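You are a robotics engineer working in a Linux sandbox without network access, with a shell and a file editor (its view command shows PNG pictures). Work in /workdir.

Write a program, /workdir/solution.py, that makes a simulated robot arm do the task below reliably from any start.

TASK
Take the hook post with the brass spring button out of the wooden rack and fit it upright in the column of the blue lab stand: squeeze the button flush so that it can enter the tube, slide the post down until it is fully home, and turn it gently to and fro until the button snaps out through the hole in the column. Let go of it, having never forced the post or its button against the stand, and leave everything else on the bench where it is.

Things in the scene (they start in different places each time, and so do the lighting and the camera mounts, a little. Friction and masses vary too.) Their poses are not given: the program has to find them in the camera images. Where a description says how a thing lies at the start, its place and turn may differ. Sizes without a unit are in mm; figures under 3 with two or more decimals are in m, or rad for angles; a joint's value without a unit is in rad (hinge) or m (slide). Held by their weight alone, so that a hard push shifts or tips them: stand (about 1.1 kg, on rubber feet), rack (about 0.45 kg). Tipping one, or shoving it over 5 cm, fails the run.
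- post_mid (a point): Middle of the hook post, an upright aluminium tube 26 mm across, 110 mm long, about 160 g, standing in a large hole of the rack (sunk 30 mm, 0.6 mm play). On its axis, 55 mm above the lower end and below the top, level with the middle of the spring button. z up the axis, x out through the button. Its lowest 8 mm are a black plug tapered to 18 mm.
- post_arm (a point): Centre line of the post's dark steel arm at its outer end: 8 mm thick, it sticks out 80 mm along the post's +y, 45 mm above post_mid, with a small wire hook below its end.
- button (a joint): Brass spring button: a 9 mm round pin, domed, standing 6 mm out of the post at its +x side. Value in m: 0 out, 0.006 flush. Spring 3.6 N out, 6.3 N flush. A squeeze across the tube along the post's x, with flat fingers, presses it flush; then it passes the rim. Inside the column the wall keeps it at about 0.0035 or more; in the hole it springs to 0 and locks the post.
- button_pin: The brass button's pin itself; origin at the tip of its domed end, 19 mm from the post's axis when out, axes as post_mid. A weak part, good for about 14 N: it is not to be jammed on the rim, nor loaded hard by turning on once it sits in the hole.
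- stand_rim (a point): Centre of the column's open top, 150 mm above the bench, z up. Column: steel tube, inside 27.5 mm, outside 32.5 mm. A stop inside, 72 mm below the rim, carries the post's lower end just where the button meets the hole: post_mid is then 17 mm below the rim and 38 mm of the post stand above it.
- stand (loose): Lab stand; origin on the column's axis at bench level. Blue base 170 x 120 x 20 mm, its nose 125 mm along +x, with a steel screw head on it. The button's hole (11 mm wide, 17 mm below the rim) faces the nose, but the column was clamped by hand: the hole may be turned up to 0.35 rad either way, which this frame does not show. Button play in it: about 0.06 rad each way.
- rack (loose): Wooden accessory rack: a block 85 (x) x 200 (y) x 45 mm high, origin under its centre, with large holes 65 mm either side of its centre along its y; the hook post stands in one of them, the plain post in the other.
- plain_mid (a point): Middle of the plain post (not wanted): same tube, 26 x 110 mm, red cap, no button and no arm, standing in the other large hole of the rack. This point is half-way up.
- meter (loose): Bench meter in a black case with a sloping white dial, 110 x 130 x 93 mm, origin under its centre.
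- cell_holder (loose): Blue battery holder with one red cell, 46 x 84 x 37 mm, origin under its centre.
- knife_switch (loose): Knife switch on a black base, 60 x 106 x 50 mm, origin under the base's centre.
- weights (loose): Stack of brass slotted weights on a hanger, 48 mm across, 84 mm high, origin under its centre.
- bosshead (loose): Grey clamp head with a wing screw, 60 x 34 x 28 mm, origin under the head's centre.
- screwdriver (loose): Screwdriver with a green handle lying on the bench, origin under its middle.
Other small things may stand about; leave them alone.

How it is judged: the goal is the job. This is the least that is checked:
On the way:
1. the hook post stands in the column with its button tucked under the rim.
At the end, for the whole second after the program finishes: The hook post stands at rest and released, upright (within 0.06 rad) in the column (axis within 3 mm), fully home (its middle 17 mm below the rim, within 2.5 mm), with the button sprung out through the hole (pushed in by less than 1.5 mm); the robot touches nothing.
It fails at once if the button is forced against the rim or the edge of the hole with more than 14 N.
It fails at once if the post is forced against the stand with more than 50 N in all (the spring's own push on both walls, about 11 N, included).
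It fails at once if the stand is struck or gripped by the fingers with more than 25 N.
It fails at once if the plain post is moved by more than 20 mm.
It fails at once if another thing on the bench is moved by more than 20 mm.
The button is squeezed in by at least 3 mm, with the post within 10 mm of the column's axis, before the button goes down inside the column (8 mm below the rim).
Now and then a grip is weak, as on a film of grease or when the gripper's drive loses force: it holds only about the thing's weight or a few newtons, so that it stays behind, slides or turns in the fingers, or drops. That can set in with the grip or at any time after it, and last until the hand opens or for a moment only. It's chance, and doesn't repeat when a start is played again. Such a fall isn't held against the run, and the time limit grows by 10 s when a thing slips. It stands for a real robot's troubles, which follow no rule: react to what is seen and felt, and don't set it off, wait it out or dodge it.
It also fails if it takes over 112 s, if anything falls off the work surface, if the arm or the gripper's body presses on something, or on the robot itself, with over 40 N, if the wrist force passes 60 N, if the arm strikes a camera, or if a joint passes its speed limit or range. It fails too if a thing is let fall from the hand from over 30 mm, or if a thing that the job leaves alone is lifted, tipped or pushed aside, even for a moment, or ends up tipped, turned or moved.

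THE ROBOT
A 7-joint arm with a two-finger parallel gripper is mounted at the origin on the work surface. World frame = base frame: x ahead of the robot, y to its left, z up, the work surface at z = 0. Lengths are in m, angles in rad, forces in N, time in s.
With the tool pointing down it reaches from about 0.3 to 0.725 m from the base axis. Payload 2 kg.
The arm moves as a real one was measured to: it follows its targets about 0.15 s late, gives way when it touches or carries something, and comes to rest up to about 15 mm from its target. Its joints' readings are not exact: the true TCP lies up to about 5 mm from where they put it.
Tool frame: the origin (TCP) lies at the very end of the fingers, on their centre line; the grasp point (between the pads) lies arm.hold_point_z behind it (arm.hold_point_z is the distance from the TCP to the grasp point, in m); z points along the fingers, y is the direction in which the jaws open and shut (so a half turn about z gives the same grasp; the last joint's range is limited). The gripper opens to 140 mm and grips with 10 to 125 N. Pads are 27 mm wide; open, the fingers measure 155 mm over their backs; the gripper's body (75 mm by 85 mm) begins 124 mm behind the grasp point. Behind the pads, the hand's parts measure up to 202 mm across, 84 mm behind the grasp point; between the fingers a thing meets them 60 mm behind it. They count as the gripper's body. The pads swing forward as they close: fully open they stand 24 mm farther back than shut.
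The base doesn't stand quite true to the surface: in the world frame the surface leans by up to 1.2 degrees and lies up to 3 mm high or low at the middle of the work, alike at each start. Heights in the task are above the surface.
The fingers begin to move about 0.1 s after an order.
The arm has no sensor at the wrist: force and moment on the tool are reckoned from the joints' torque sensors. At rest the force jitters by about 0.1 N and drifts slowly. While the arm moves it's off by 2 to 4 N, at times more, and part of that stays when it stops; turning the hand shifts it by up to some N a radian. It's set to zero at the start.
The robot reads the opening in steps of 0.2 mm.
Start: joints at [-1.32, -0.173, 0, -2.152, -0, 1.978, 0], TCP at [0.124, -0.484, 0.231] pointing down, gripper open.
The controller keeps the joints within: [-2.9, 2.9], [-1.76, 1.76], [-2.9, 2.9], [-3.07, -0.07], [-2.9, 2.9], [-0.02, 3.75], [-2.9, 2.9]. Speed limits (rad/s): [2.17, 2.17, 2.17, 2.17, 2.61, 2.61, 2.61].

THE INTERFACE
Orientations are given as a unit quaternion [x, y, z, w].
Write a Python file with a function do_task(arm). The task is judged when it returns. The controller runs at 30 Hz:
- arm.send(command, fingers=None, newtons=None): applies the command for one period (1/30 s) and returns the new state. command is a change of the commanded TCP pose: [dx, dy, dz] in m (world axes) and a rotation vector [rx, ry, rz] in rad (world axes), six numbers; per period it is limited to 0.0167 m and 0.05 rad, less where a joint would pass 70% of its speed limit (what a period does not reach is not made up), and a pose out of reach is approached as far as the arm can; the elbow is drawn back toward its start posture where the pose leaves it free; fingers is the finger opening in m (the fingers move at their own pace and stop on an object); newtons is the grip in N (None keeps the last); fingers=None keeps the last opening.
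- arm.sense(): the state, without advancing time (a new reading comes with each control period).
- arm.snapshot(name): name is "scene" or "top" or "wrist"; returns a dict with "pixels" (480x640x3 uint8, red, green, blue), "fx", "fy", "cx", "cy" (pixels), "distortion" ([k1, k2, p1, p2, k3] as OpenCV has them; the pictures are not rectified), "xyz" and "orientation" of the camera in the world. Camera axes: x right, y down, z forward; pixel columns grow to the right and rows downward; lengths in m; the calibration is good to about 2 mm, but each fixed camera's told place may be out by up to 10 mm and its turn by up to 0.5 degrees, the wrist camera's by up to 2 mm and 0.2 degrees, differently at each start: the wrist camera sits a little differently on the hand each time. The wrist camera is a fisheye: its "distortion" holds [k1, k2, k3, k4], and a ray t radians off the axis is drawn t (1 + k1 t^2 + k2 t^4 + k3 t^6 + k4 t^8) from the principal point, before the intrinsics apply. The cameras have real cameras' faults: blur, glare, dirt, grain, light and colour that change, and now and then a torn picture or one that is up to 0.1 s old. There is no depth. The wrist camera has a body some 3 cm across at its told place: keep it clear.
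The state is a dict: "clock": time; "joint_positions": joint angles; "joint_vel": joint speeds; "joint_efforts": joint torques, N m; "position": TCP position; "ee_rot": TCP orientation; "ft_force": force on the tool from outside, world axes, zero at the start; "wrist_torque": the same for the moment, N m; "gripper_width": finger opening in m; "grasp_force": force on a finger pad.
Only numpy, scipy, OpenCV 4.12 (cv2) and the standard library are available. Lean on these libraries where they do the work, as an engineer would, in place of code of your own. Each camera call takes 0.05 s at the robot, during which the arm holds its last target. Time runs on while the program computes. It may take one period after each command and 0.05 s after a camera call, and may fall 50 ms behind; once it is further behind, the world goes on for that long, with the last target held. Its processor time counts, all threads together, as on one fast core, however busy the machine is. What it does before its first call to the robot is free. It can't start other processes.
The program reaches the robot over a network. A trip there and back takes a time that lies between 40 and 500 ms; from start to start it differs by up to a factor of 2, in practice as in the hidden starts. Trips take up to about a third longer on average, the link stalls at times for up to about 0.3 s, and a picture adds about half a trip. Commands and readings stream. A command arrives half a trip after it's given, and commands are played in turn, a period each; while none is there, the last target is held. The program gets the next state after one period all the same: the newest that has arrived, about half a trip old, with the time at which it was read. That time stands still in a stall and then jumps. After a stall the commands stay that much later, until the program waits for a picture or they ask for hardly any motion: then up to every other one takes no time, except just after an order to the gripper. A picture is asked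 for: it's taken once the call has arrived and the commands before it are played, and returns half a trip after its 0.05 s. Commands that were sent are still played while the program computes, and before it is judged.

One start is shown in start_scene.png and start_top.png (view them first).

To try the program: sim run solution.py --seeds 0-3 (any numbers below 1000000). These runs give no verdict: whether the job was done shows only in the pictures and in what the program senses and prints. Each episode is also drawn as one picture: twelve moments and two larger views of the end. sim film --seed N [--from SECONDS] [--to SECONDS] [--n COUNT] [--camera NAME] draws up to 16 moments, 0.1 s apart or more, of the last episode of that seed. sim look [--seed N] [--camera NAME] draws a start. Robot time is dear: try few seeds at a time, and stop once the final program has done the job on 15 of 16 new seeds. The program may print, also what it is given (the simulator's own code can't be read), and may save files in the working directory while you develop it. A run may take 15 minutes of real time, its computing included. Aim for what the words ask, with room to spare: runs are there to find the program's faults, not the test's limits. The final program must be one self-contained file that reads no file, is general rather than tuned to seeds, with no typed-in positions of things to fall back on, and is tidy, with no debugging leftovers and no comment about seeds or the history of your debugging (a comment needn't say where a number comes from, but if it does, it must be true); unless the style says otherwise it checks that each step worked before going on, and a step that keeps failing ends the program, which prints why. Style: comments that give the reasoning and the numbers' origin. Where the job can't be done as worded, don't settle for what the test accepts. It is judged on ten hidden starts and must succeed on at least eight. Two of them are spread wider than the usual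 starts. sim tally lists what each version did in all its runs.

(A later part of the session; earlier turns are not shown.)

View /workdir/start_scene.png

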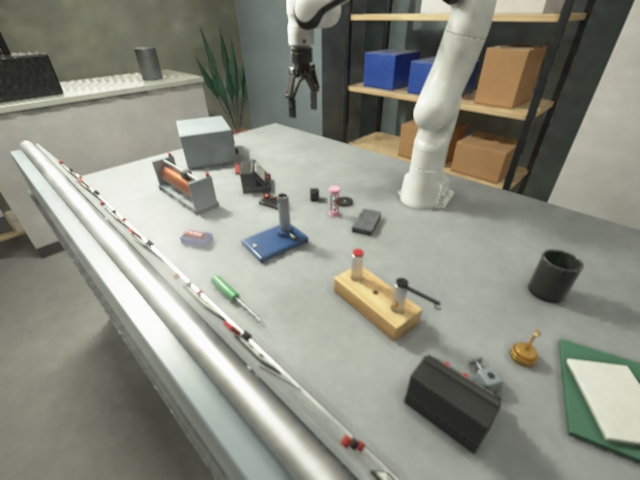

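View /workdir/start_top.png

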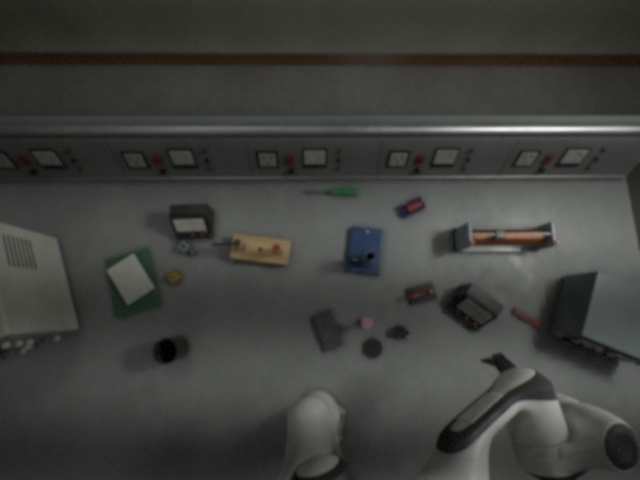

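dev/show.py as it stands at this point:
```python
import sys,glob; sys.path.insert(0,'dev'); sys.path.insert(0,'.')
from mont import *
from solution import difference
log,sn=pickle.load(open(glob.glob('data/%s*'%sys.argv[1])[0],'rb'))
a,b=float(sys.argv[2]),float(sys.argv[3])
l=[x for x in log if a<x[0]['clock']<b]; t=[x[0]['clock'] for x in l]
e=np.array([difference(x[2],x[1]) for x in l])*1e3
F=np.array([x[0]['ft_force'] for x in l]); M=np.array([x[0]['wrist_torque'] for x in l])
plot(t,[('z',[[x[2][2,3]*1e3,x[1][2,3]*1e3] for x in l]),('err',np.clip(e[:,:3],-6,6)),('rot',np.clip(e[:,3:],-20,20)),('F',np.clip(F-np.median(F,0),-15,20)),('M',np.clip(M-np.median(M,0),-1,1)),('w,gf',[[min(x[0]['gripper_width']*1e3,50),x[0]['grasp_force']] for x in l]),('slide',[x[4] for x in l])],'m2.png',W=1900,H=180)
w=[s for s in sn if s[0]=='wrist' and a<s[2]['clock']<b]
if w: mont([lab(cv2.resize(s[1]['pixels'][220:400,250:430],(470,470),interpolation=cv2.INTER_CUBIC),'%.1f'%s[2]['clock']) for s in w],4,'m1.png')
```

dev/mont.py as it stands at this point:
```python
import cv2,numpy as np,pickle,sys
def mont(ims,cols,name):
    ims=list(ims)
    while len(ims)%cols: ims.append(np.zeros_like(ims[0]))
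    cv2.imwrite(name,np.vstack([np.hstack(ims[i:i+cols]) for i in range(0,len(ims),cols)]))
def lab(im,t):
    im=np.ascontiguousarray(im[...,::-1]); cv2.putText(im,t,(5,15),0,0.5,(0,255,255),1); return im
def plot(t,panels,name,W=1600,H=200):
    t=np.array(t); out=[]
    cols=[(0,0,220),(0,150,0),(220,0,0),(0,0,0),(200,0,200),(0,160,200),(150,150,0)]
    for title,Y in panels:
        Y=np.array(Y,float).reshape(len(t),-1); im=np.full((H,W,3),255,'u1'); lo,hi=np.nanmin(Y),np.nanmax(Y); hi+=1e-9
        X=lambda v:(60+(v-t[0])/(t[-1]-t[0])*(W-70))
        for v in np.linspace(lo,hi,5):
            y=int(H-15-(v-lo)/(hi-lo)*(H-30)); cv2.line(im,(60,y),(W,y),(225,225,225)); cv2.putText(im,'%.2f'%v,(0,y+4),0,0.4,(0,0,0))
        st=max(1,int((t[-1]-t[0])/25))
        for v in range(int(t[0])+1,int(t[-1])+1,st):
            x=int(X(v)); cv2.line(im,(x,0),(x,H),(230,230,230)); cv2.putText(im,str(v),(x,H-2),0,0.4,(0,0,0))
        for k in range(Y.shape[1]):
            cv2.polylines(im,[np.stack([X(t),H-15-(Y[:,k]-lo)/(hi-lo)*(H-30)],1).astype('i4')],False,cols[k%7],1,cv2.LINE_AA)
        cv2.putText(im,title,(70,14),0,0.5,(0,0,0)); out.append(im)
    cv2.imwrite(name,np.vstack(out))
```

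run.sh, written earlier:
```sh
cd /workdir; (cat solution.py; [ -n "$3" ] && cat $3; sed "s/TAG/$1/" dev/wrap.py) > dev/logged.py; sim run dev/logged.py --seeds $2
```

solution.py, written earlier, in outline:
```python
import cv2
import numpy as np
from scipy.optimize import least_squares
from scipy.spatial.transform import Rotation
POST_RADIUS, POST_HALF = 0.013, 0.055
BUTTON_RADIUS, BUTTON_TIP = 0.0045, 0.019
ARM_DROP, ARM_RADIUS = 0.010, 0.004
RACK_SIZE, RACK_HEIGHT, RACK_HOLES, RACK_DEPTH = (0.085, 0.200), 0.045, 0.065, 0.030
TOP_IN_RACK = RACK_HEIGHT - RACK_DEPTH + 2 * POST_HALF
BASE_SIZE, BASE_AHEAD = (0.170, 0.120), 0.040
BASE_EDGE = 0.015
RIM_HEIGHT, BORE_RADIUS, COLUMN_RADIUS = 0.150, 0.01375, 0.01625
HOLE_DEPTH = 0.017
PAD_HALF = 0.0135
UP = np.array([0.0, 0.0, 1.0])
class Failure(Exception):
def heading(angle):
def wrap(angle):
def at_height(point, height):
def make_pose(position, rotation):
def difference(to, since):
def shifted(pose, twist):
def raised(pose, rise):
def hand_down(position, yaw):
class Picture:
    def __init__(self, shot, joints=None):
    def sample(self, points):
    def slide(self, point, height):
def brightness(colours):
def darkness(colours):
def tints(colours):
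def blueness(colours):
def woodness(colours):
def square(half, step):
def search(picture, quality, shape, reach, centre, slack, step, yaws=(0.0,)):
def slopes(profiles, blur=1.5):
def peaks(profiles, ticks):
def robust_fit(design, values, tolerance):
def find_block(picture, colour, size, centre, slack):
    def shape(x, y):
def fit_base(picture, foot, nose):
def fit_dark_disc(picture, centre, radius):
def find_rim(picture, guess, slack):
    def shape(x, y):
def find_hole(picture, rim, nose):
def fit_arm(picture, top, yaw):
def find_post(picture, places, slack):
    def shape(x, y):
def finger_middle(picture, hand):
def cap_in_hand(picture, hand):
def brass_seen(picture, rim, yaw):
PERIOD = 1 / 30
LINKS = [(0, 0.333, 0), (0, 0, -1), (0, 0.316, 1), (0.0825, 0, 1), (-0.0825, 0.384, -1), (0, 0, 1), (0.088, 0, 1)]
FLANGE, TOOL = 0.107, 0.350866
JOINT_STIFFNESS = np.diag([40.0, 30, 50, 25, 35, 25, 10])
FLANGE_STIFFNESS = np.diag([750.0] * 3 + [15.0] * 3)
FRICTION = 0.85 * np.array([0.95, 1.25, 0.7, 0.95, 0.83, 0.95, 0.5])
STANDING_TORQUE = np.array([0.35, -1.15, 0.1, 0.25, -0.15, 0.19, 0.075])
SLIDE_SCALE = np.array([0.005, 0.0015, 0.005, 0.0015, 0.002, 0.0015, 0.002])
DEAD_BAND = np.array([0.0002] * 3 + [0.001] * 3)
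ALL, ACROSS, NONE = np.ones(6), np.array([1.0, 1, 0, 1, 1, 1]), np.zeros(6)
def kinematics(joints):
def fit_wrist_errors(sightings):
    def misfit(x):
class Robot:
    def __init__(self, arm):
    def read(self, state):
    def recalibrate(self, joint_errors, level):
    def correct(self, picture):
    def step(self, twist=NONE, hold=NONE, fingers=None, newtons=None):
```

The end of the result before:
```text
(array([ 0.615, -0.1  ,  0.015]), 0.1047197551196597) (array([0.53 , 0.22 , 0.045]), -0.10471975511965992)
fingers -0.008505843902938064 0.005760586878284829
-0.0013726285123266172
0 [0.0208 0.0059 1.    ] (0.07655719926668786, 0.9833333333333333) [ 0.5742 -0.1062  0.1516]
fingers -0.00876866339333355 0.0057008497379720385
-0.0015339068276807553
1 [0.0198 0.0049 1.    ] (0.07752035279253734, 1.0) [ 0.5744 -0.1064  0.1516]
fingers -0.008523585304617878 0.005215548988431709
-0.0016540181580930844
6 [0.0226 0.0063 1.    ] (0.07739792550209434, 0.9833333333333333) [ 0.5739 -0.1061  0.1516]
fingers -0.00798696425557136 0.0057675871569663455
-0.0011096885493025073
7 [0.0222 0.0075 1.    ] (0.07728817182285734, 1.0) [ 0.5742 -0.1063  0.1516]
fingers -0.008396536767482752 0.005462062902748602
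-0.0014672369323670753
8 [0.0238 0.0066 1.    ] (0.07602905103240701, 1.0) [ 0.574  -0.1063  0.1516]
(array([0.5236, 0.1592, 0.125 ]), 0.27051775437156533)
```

```bash
cd /workdir; bash dev/run.sh d 0-1 | grep -v fingers
```

```text
seed 0: ran (51.71 s, 0.42 s of it while the program computed)
  peaks (forces smoothed over 0.04 s; joint_speed as a share of its limit): {'wrist_N': 10.77, 'joint_speed': 0.41}
  printed:
        look 0.258
        look 0.275
        look 0.267
    8.9 lean [0.0177 0.003  0.9998] 0.9833333333333333 | err [-0.7  0.3  1.9  0.9  0.9 -2.2]
    8.9 lean [0.0197 0.007  0.9998] 0.9833333333333333 | err [-0.7  0.3  1.9  0.9  0.9 -2.2]
    8.9 cal [ 0.5724 -0.1025  0.1504] [ 0.      0.      0.      0.      0.0175 -0.0049  0.0096] -0.0013952047415077581 0.10471975511965947 | err [-0.7  0.3  1.9  0.9  0.9 -2.2]
    8.9 hole -0.1579821791583512 | err [-0.7  0.3  1.9  1.   0.9 -2.2]
        look 0.275
    10.5 hole2 -0.1951518508316789 | err [-2.3 -1.1  0.5 -5.9 11.3  2.2]
        look 0.283
        look 0.275
    15.1 post [0.5197 0.162  0.125 ] 0.24960364646948485 | err [-0.2  1.1  0.2  3.6 -2.8  9.3]
    19.0 touch 0.12563672496238978 | err [-0.9 -0.4  0.  -1.3  2.1 -1.3]
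    23.5 around | err [-0.1 -0.3 -0.5 -0.8  0.6 -1.4]
    24.7 grip 0.025374999999999998 19.38829377642108 | err [-0.7 -0.4 -0.7 -1.2  2.  -1.4]
        look 0.267
    25.1 inhand (-0.0023281199514865974, 0.047900703) 0.025374999999999998 0.0 | err [-0.7 -0.4 -0.7 -1.2  2.  -1.4]
        look 0.275
    26.4 inhand (-0.0023154556810855965, 0.044289462) 0.025374999999999998 0.0 | err [-0.6 -0.4  0.2 -1.1  3.7 -1.6]
        look 0.475
    33.0 inhand (-0.0025317120492458437, 0.041637678) 0.025374999999999998 19.347004130948164 | err [-1.5 -0.2  0.7  0.3  3.2 -1.3]
    39.6 rim 0.15084250939218652 | err [-0.5 -0.4  0.1 -2.2  3.5 -1.8]
        look 0.275
    40.0 inhand (-0.0031224059581756677, 0.04013488) 0.025374999999999998 19.33065805196307 | err [-0.6 -0.4 -0.2 -2.2  4.  -1.9]
        look 0.275
    47.2 home 0.1888846859915845 | err [-1.1  0.1  0.1  2.   3.5 -2. ]
        look 0.283
    48.6 brass 0 | err [-0.7  0.1 -0.4  2.2  5.1 -1.8]
        look 0.275
    50.2 brass 0 (array([ 0.5748, -0.1016,  0.1889]), -0.21101633201481002) [ 0.5737 -0.1024  0.15  ] -0.1951518508316789 | err [ 1.4 -1.6  0.8 -3.1  2.3  3.6]
    saved rd_0450
seed 1: ran (52.55 s, 0.38 s of it while the program computed)
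  peaks (forces smoothed over 0.04 s; joint_speed as a share of its limit): {'wrist_N': 11.06, 'joint_speed': 0.4}
  printed:
        look 0.3
        look 0.308
        look 0.3
    8.8 lean [0.0173 0.0063 0.9998] 1.0 | err [ 1.3 -1.1  1.  -3.9 -3.2  0.4]
    8.8 lean [0.02   0.0085 0.9998] 1.0 | err [ 1.3 -1.1  1.  -3.9 -3.2  0.4]
    8.8 cal [ 0.5894 -0.2081  0.1513] [ 0.      0.      0.      0.      0.0153 -0.0012  0.0103] 0.0006121877817204346 0.10471975511965947 | err [ 1.3 -1.1  1.  -3.9 -3.2  0.4]
    8.8 hole -0.12766945787610745 | err [ 1.3 -1.1  1.  -3.9 -3.2  0.3]
        look 0.308
    10.4 hole2 -0.1688225518995736 | err [-1.1 -0.5 -0.7 -3.1  3.1  3.3]
        look 0.308
        look 0.3
    15.8 post [0.4276 0.307  0.125 ] -0.4179772940108971 | err [-3.9 -0.4  1.  -1.8 14.4 -8. ]
    19.3 touch 0.12660636020691848 | err [-0.8 -0.5  0.  -1.8  2.8  1. ]
    23.7 around | err [-0.2 -0.3 -0.4 -0.8 -0.2  1. ]
    24.9 grip 0.025374999999999998 19.39205891977508 | err [-0.1 -0.3 -0.4 -0.5  0.1  0.9]
        look 0.3
    25.3 inhand (-0.0023739457964897254, 0.0667443) 0.025374999999999998 0.0 | err [-0.1 -0.3 -0.4 -0.5  0.1  0.9]
        look 0.308
    26.6 inhand (-0.002234003481268893, 0.066552505) 0.025374999999999998 0.0 | err [-0.5 -0.2  0.5 -1.4  2.5  1. ]
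        look 0.308
    33.3 inhand (-0.003971460872888572, 0.063846365) 0.025374999999999998 19.28007267124258 | err [ 0.1  0.1 -0.3 -1.1 -0.6 -0.8]
    40.0 rim 0.1506070938615099 | err [-0.9 -0.4  0.1 -4.8  6.7 -0.3]
        look 0.308
    40.4 inhand (-0.002345243144035349, 0.07276393) 0.025374999999999998 19.29509416700398 | err [-1.  -0.4 -0.2 -4.   7.  -1.2]
        look 0.3
    47.9 home 0.1885552967151412 | err [-0.9  0.2  0.1  1.8  3.3  0.4]
        look 0.308
    49.4 brass 0 | err [-1.   0.4 -0.6  2.2  4.3  0.7]
        look 0.3
    51.0 brass 0 (array([ 0.59  , -0.2079,  0.1886]), -0.17028878241181997) [ 0.5888 -0.2082  0.15  ] -0.1688225518995736 | err [ 0.6 -2.   0.6 -5.8  3.7 -1.5]
    saved rd_2165
seed 0 drawn, picture: /workdir/pics/film_7_0.png
seed 1 drawn, picture: /workdir/pics/film_7_1.png
2 run
```

```bash
cd /workdir; python3 dev/show.py rd_2165 15 60; cp m1.png m3.png; python3 dev/show.py rd_0450 15 60
```

View /workdir/m1.png

View /workdir/m3.png

View /workdir/m2.png

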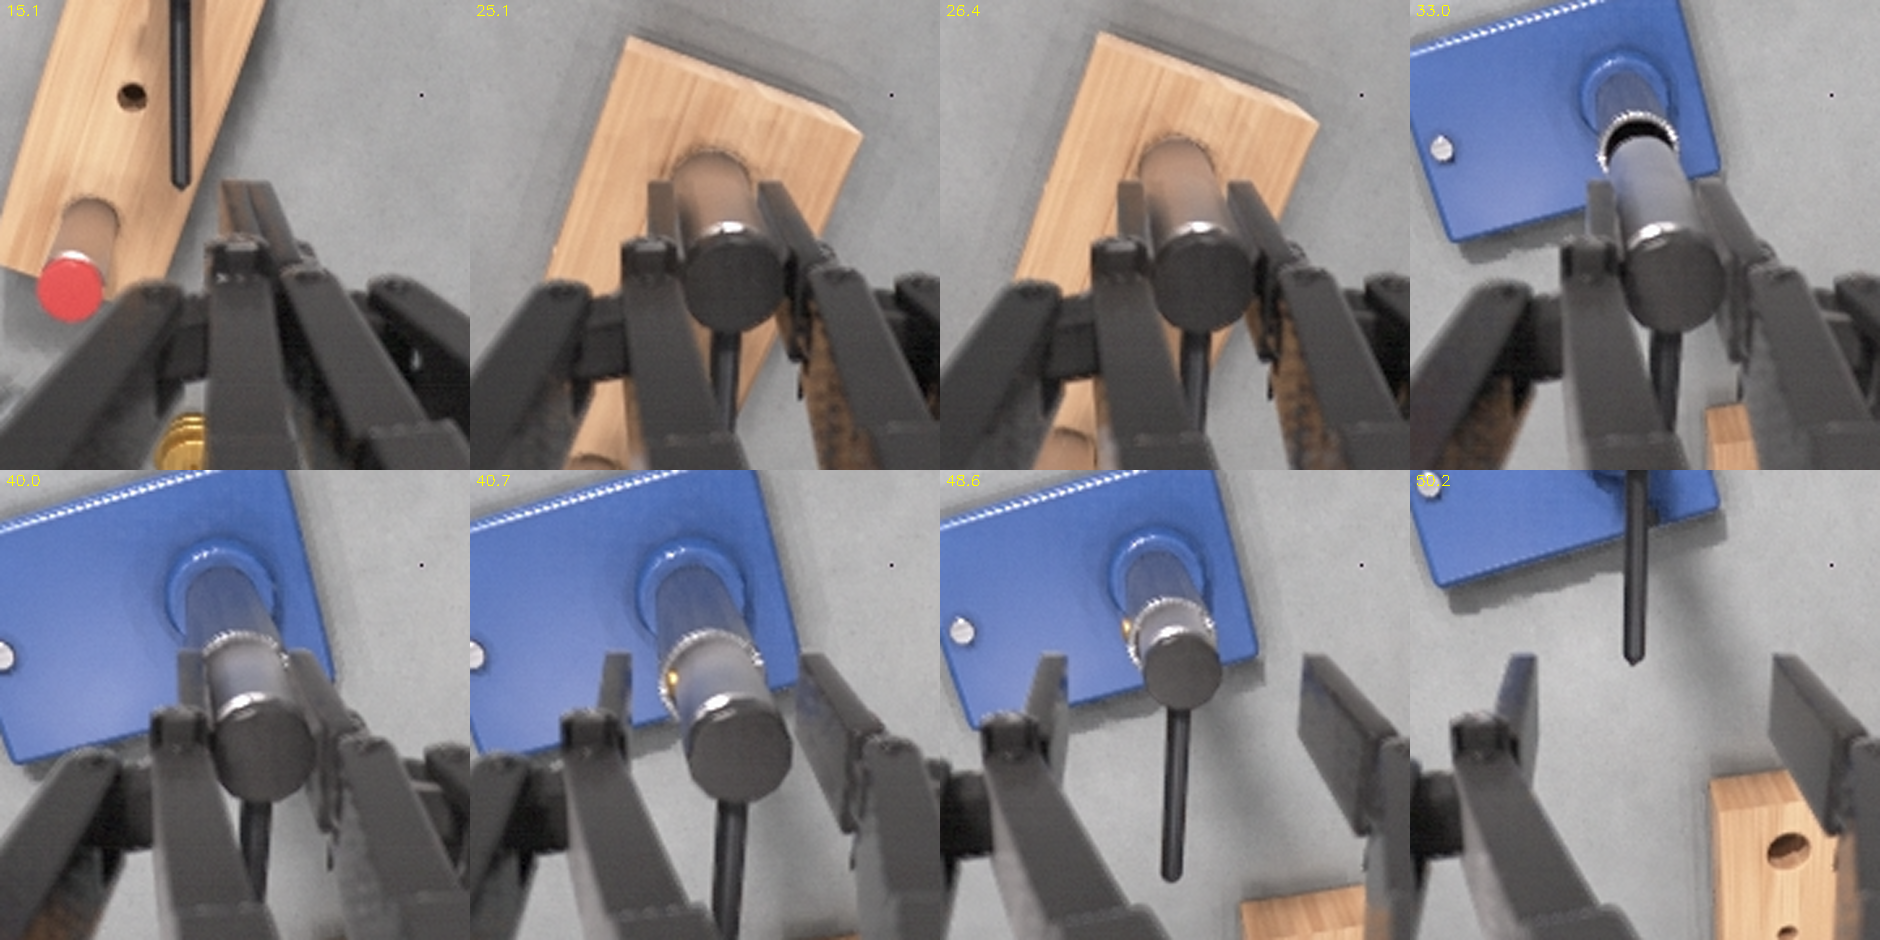

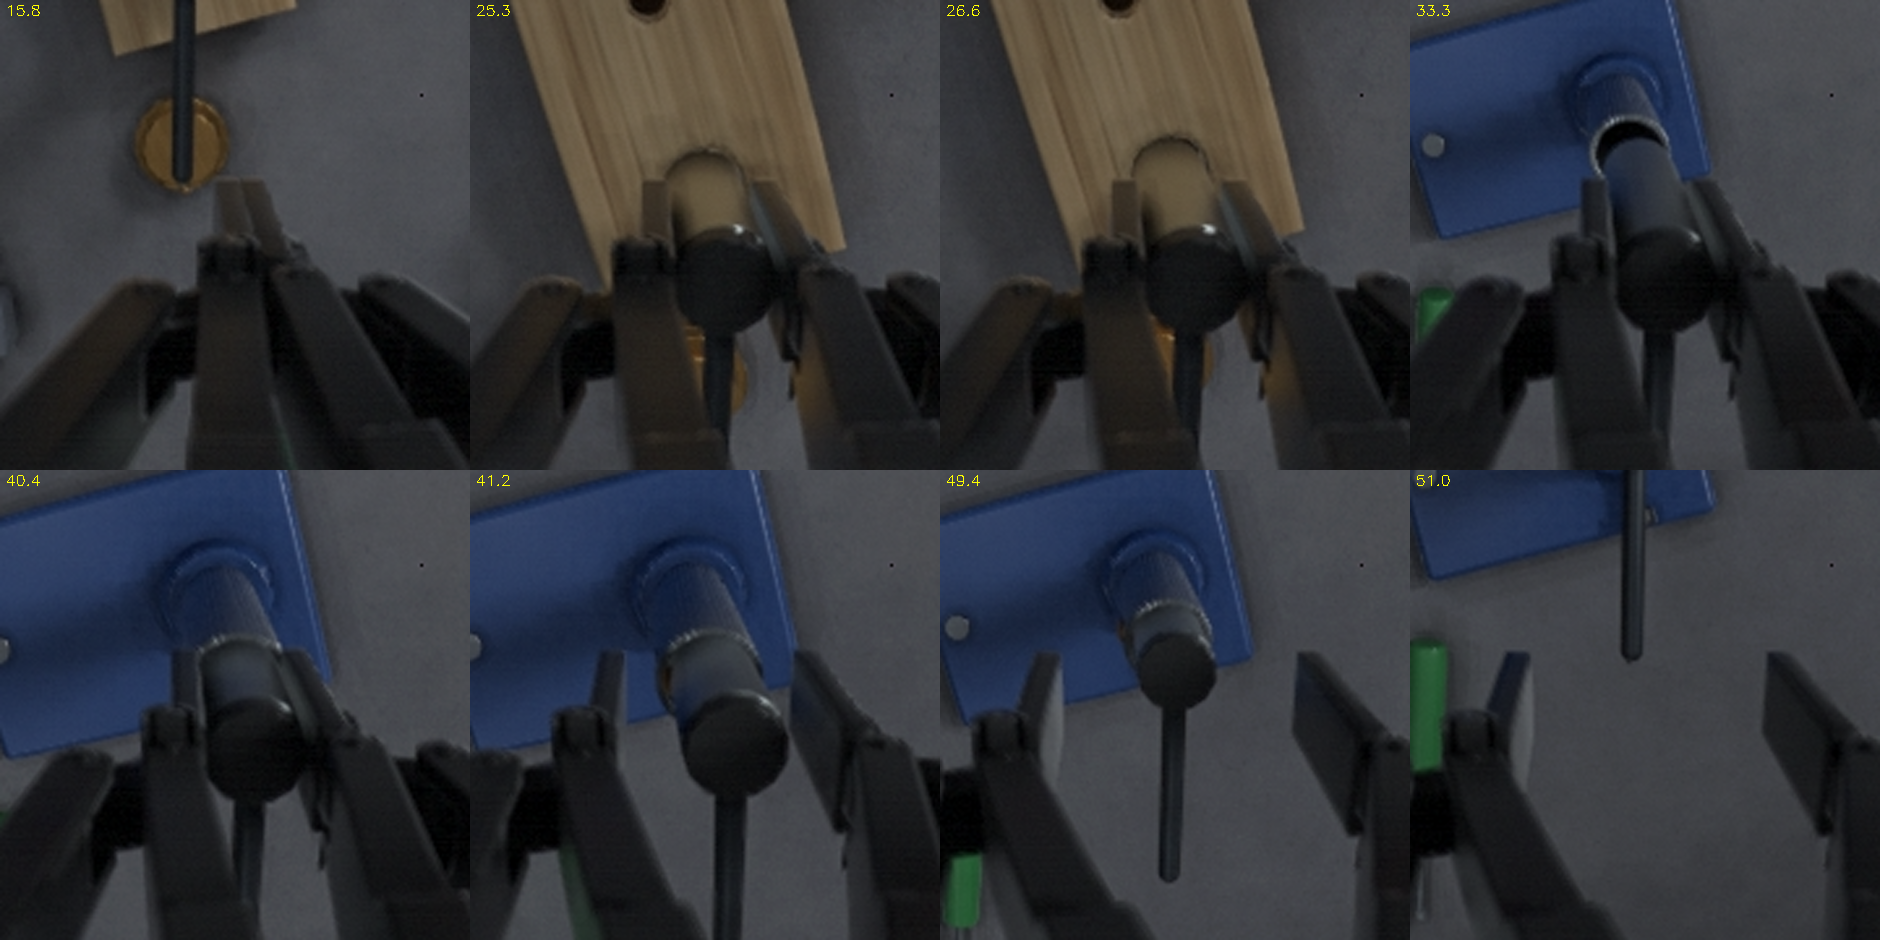

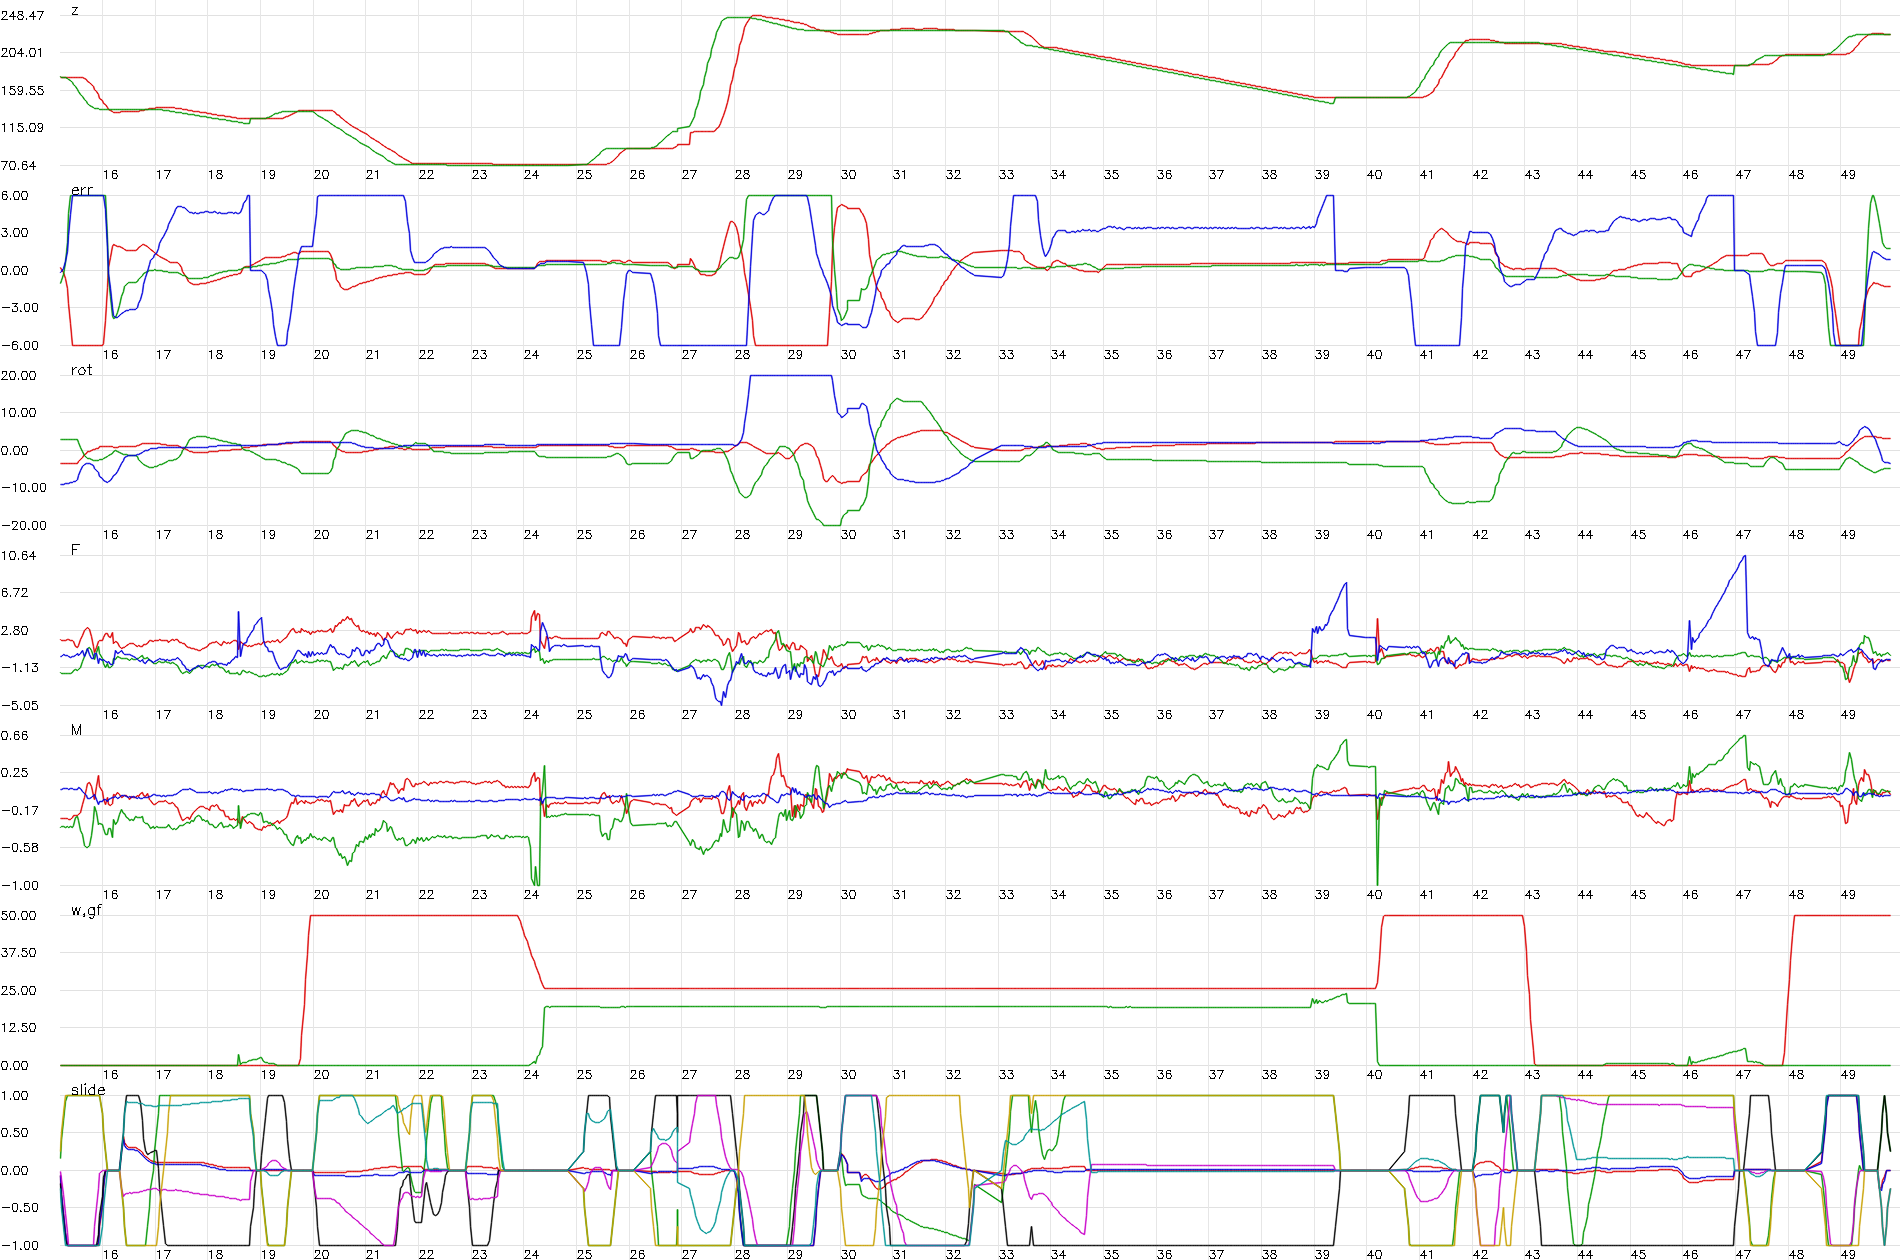

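```bash
cd /workdir; cat > dev/lib.py <<'EOF'
import sys,glob; sys.path.insert(0,'dev'); sys.path.insert(0,'.')
from mont import *
from solution import *
np.set_printoptions(precision=4,suppress=True,linewidth=200,legacy='1.25')
def load(f):
    log,sn=pickle.load(open(f,'rb')); out=[]
    for s in sn:
        if s[0]!='wrist' or s[3] is None: continue
        p=Picture(s[1],np.array(s[2]['joint_positions'])); r=Robot.__new__(Robot); r.joint_errors,r.level,p.goal,r.camera_error=s[3][:4]
        r.correct(p); p.hand=r.level@kinematics(p.joints+r.joint_errors)[0]; p.t=s[2]['clock']; p.state=s[2]; out.append(p)
    return log,out
def pix(p,P):
    return cv2.fisheye.projectPoints(((np.reshape(P,(1,-1,3))-p.pose[:3,3])@p.pose[:3,:3]),np.zeros(3),np.zeros(3),p.matrix,p.distortion)[0][0]
def crop(p,x,y,r,size,t=''):
    c=p.pixels[int(y)-r:int(y)+r,int(x)-r:int(x)+r]; c=np.clip(c/np.percentile(c,97)*230,0,255)
    return lab(cv2.resize(c.astype('u1'),(size,size),interpolation=cv2.INTER_CUBIC),t or '%.1f'%p.t)
EOF
python3 - <<'EOF'
import sys; sys.path.insert(0,'dev')
from lib import *
ims=[]
for f in sorted(glob.glob('data/rd*')):
    log,P=load(f); rim=at_height(P[-3].goal[:3,3],.15)
    ims.append(crop(P[-5],345,315,50,470)); ims.append(crop(P[-3],345,315,50,470))
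    for p in P[-2:]:
        x,y=pix(p,rim)[0]; ims.append(crop(p,x,y,30,470))
mont(ims,4,'m1.png')
EOF
```

View /workdir/m1.png

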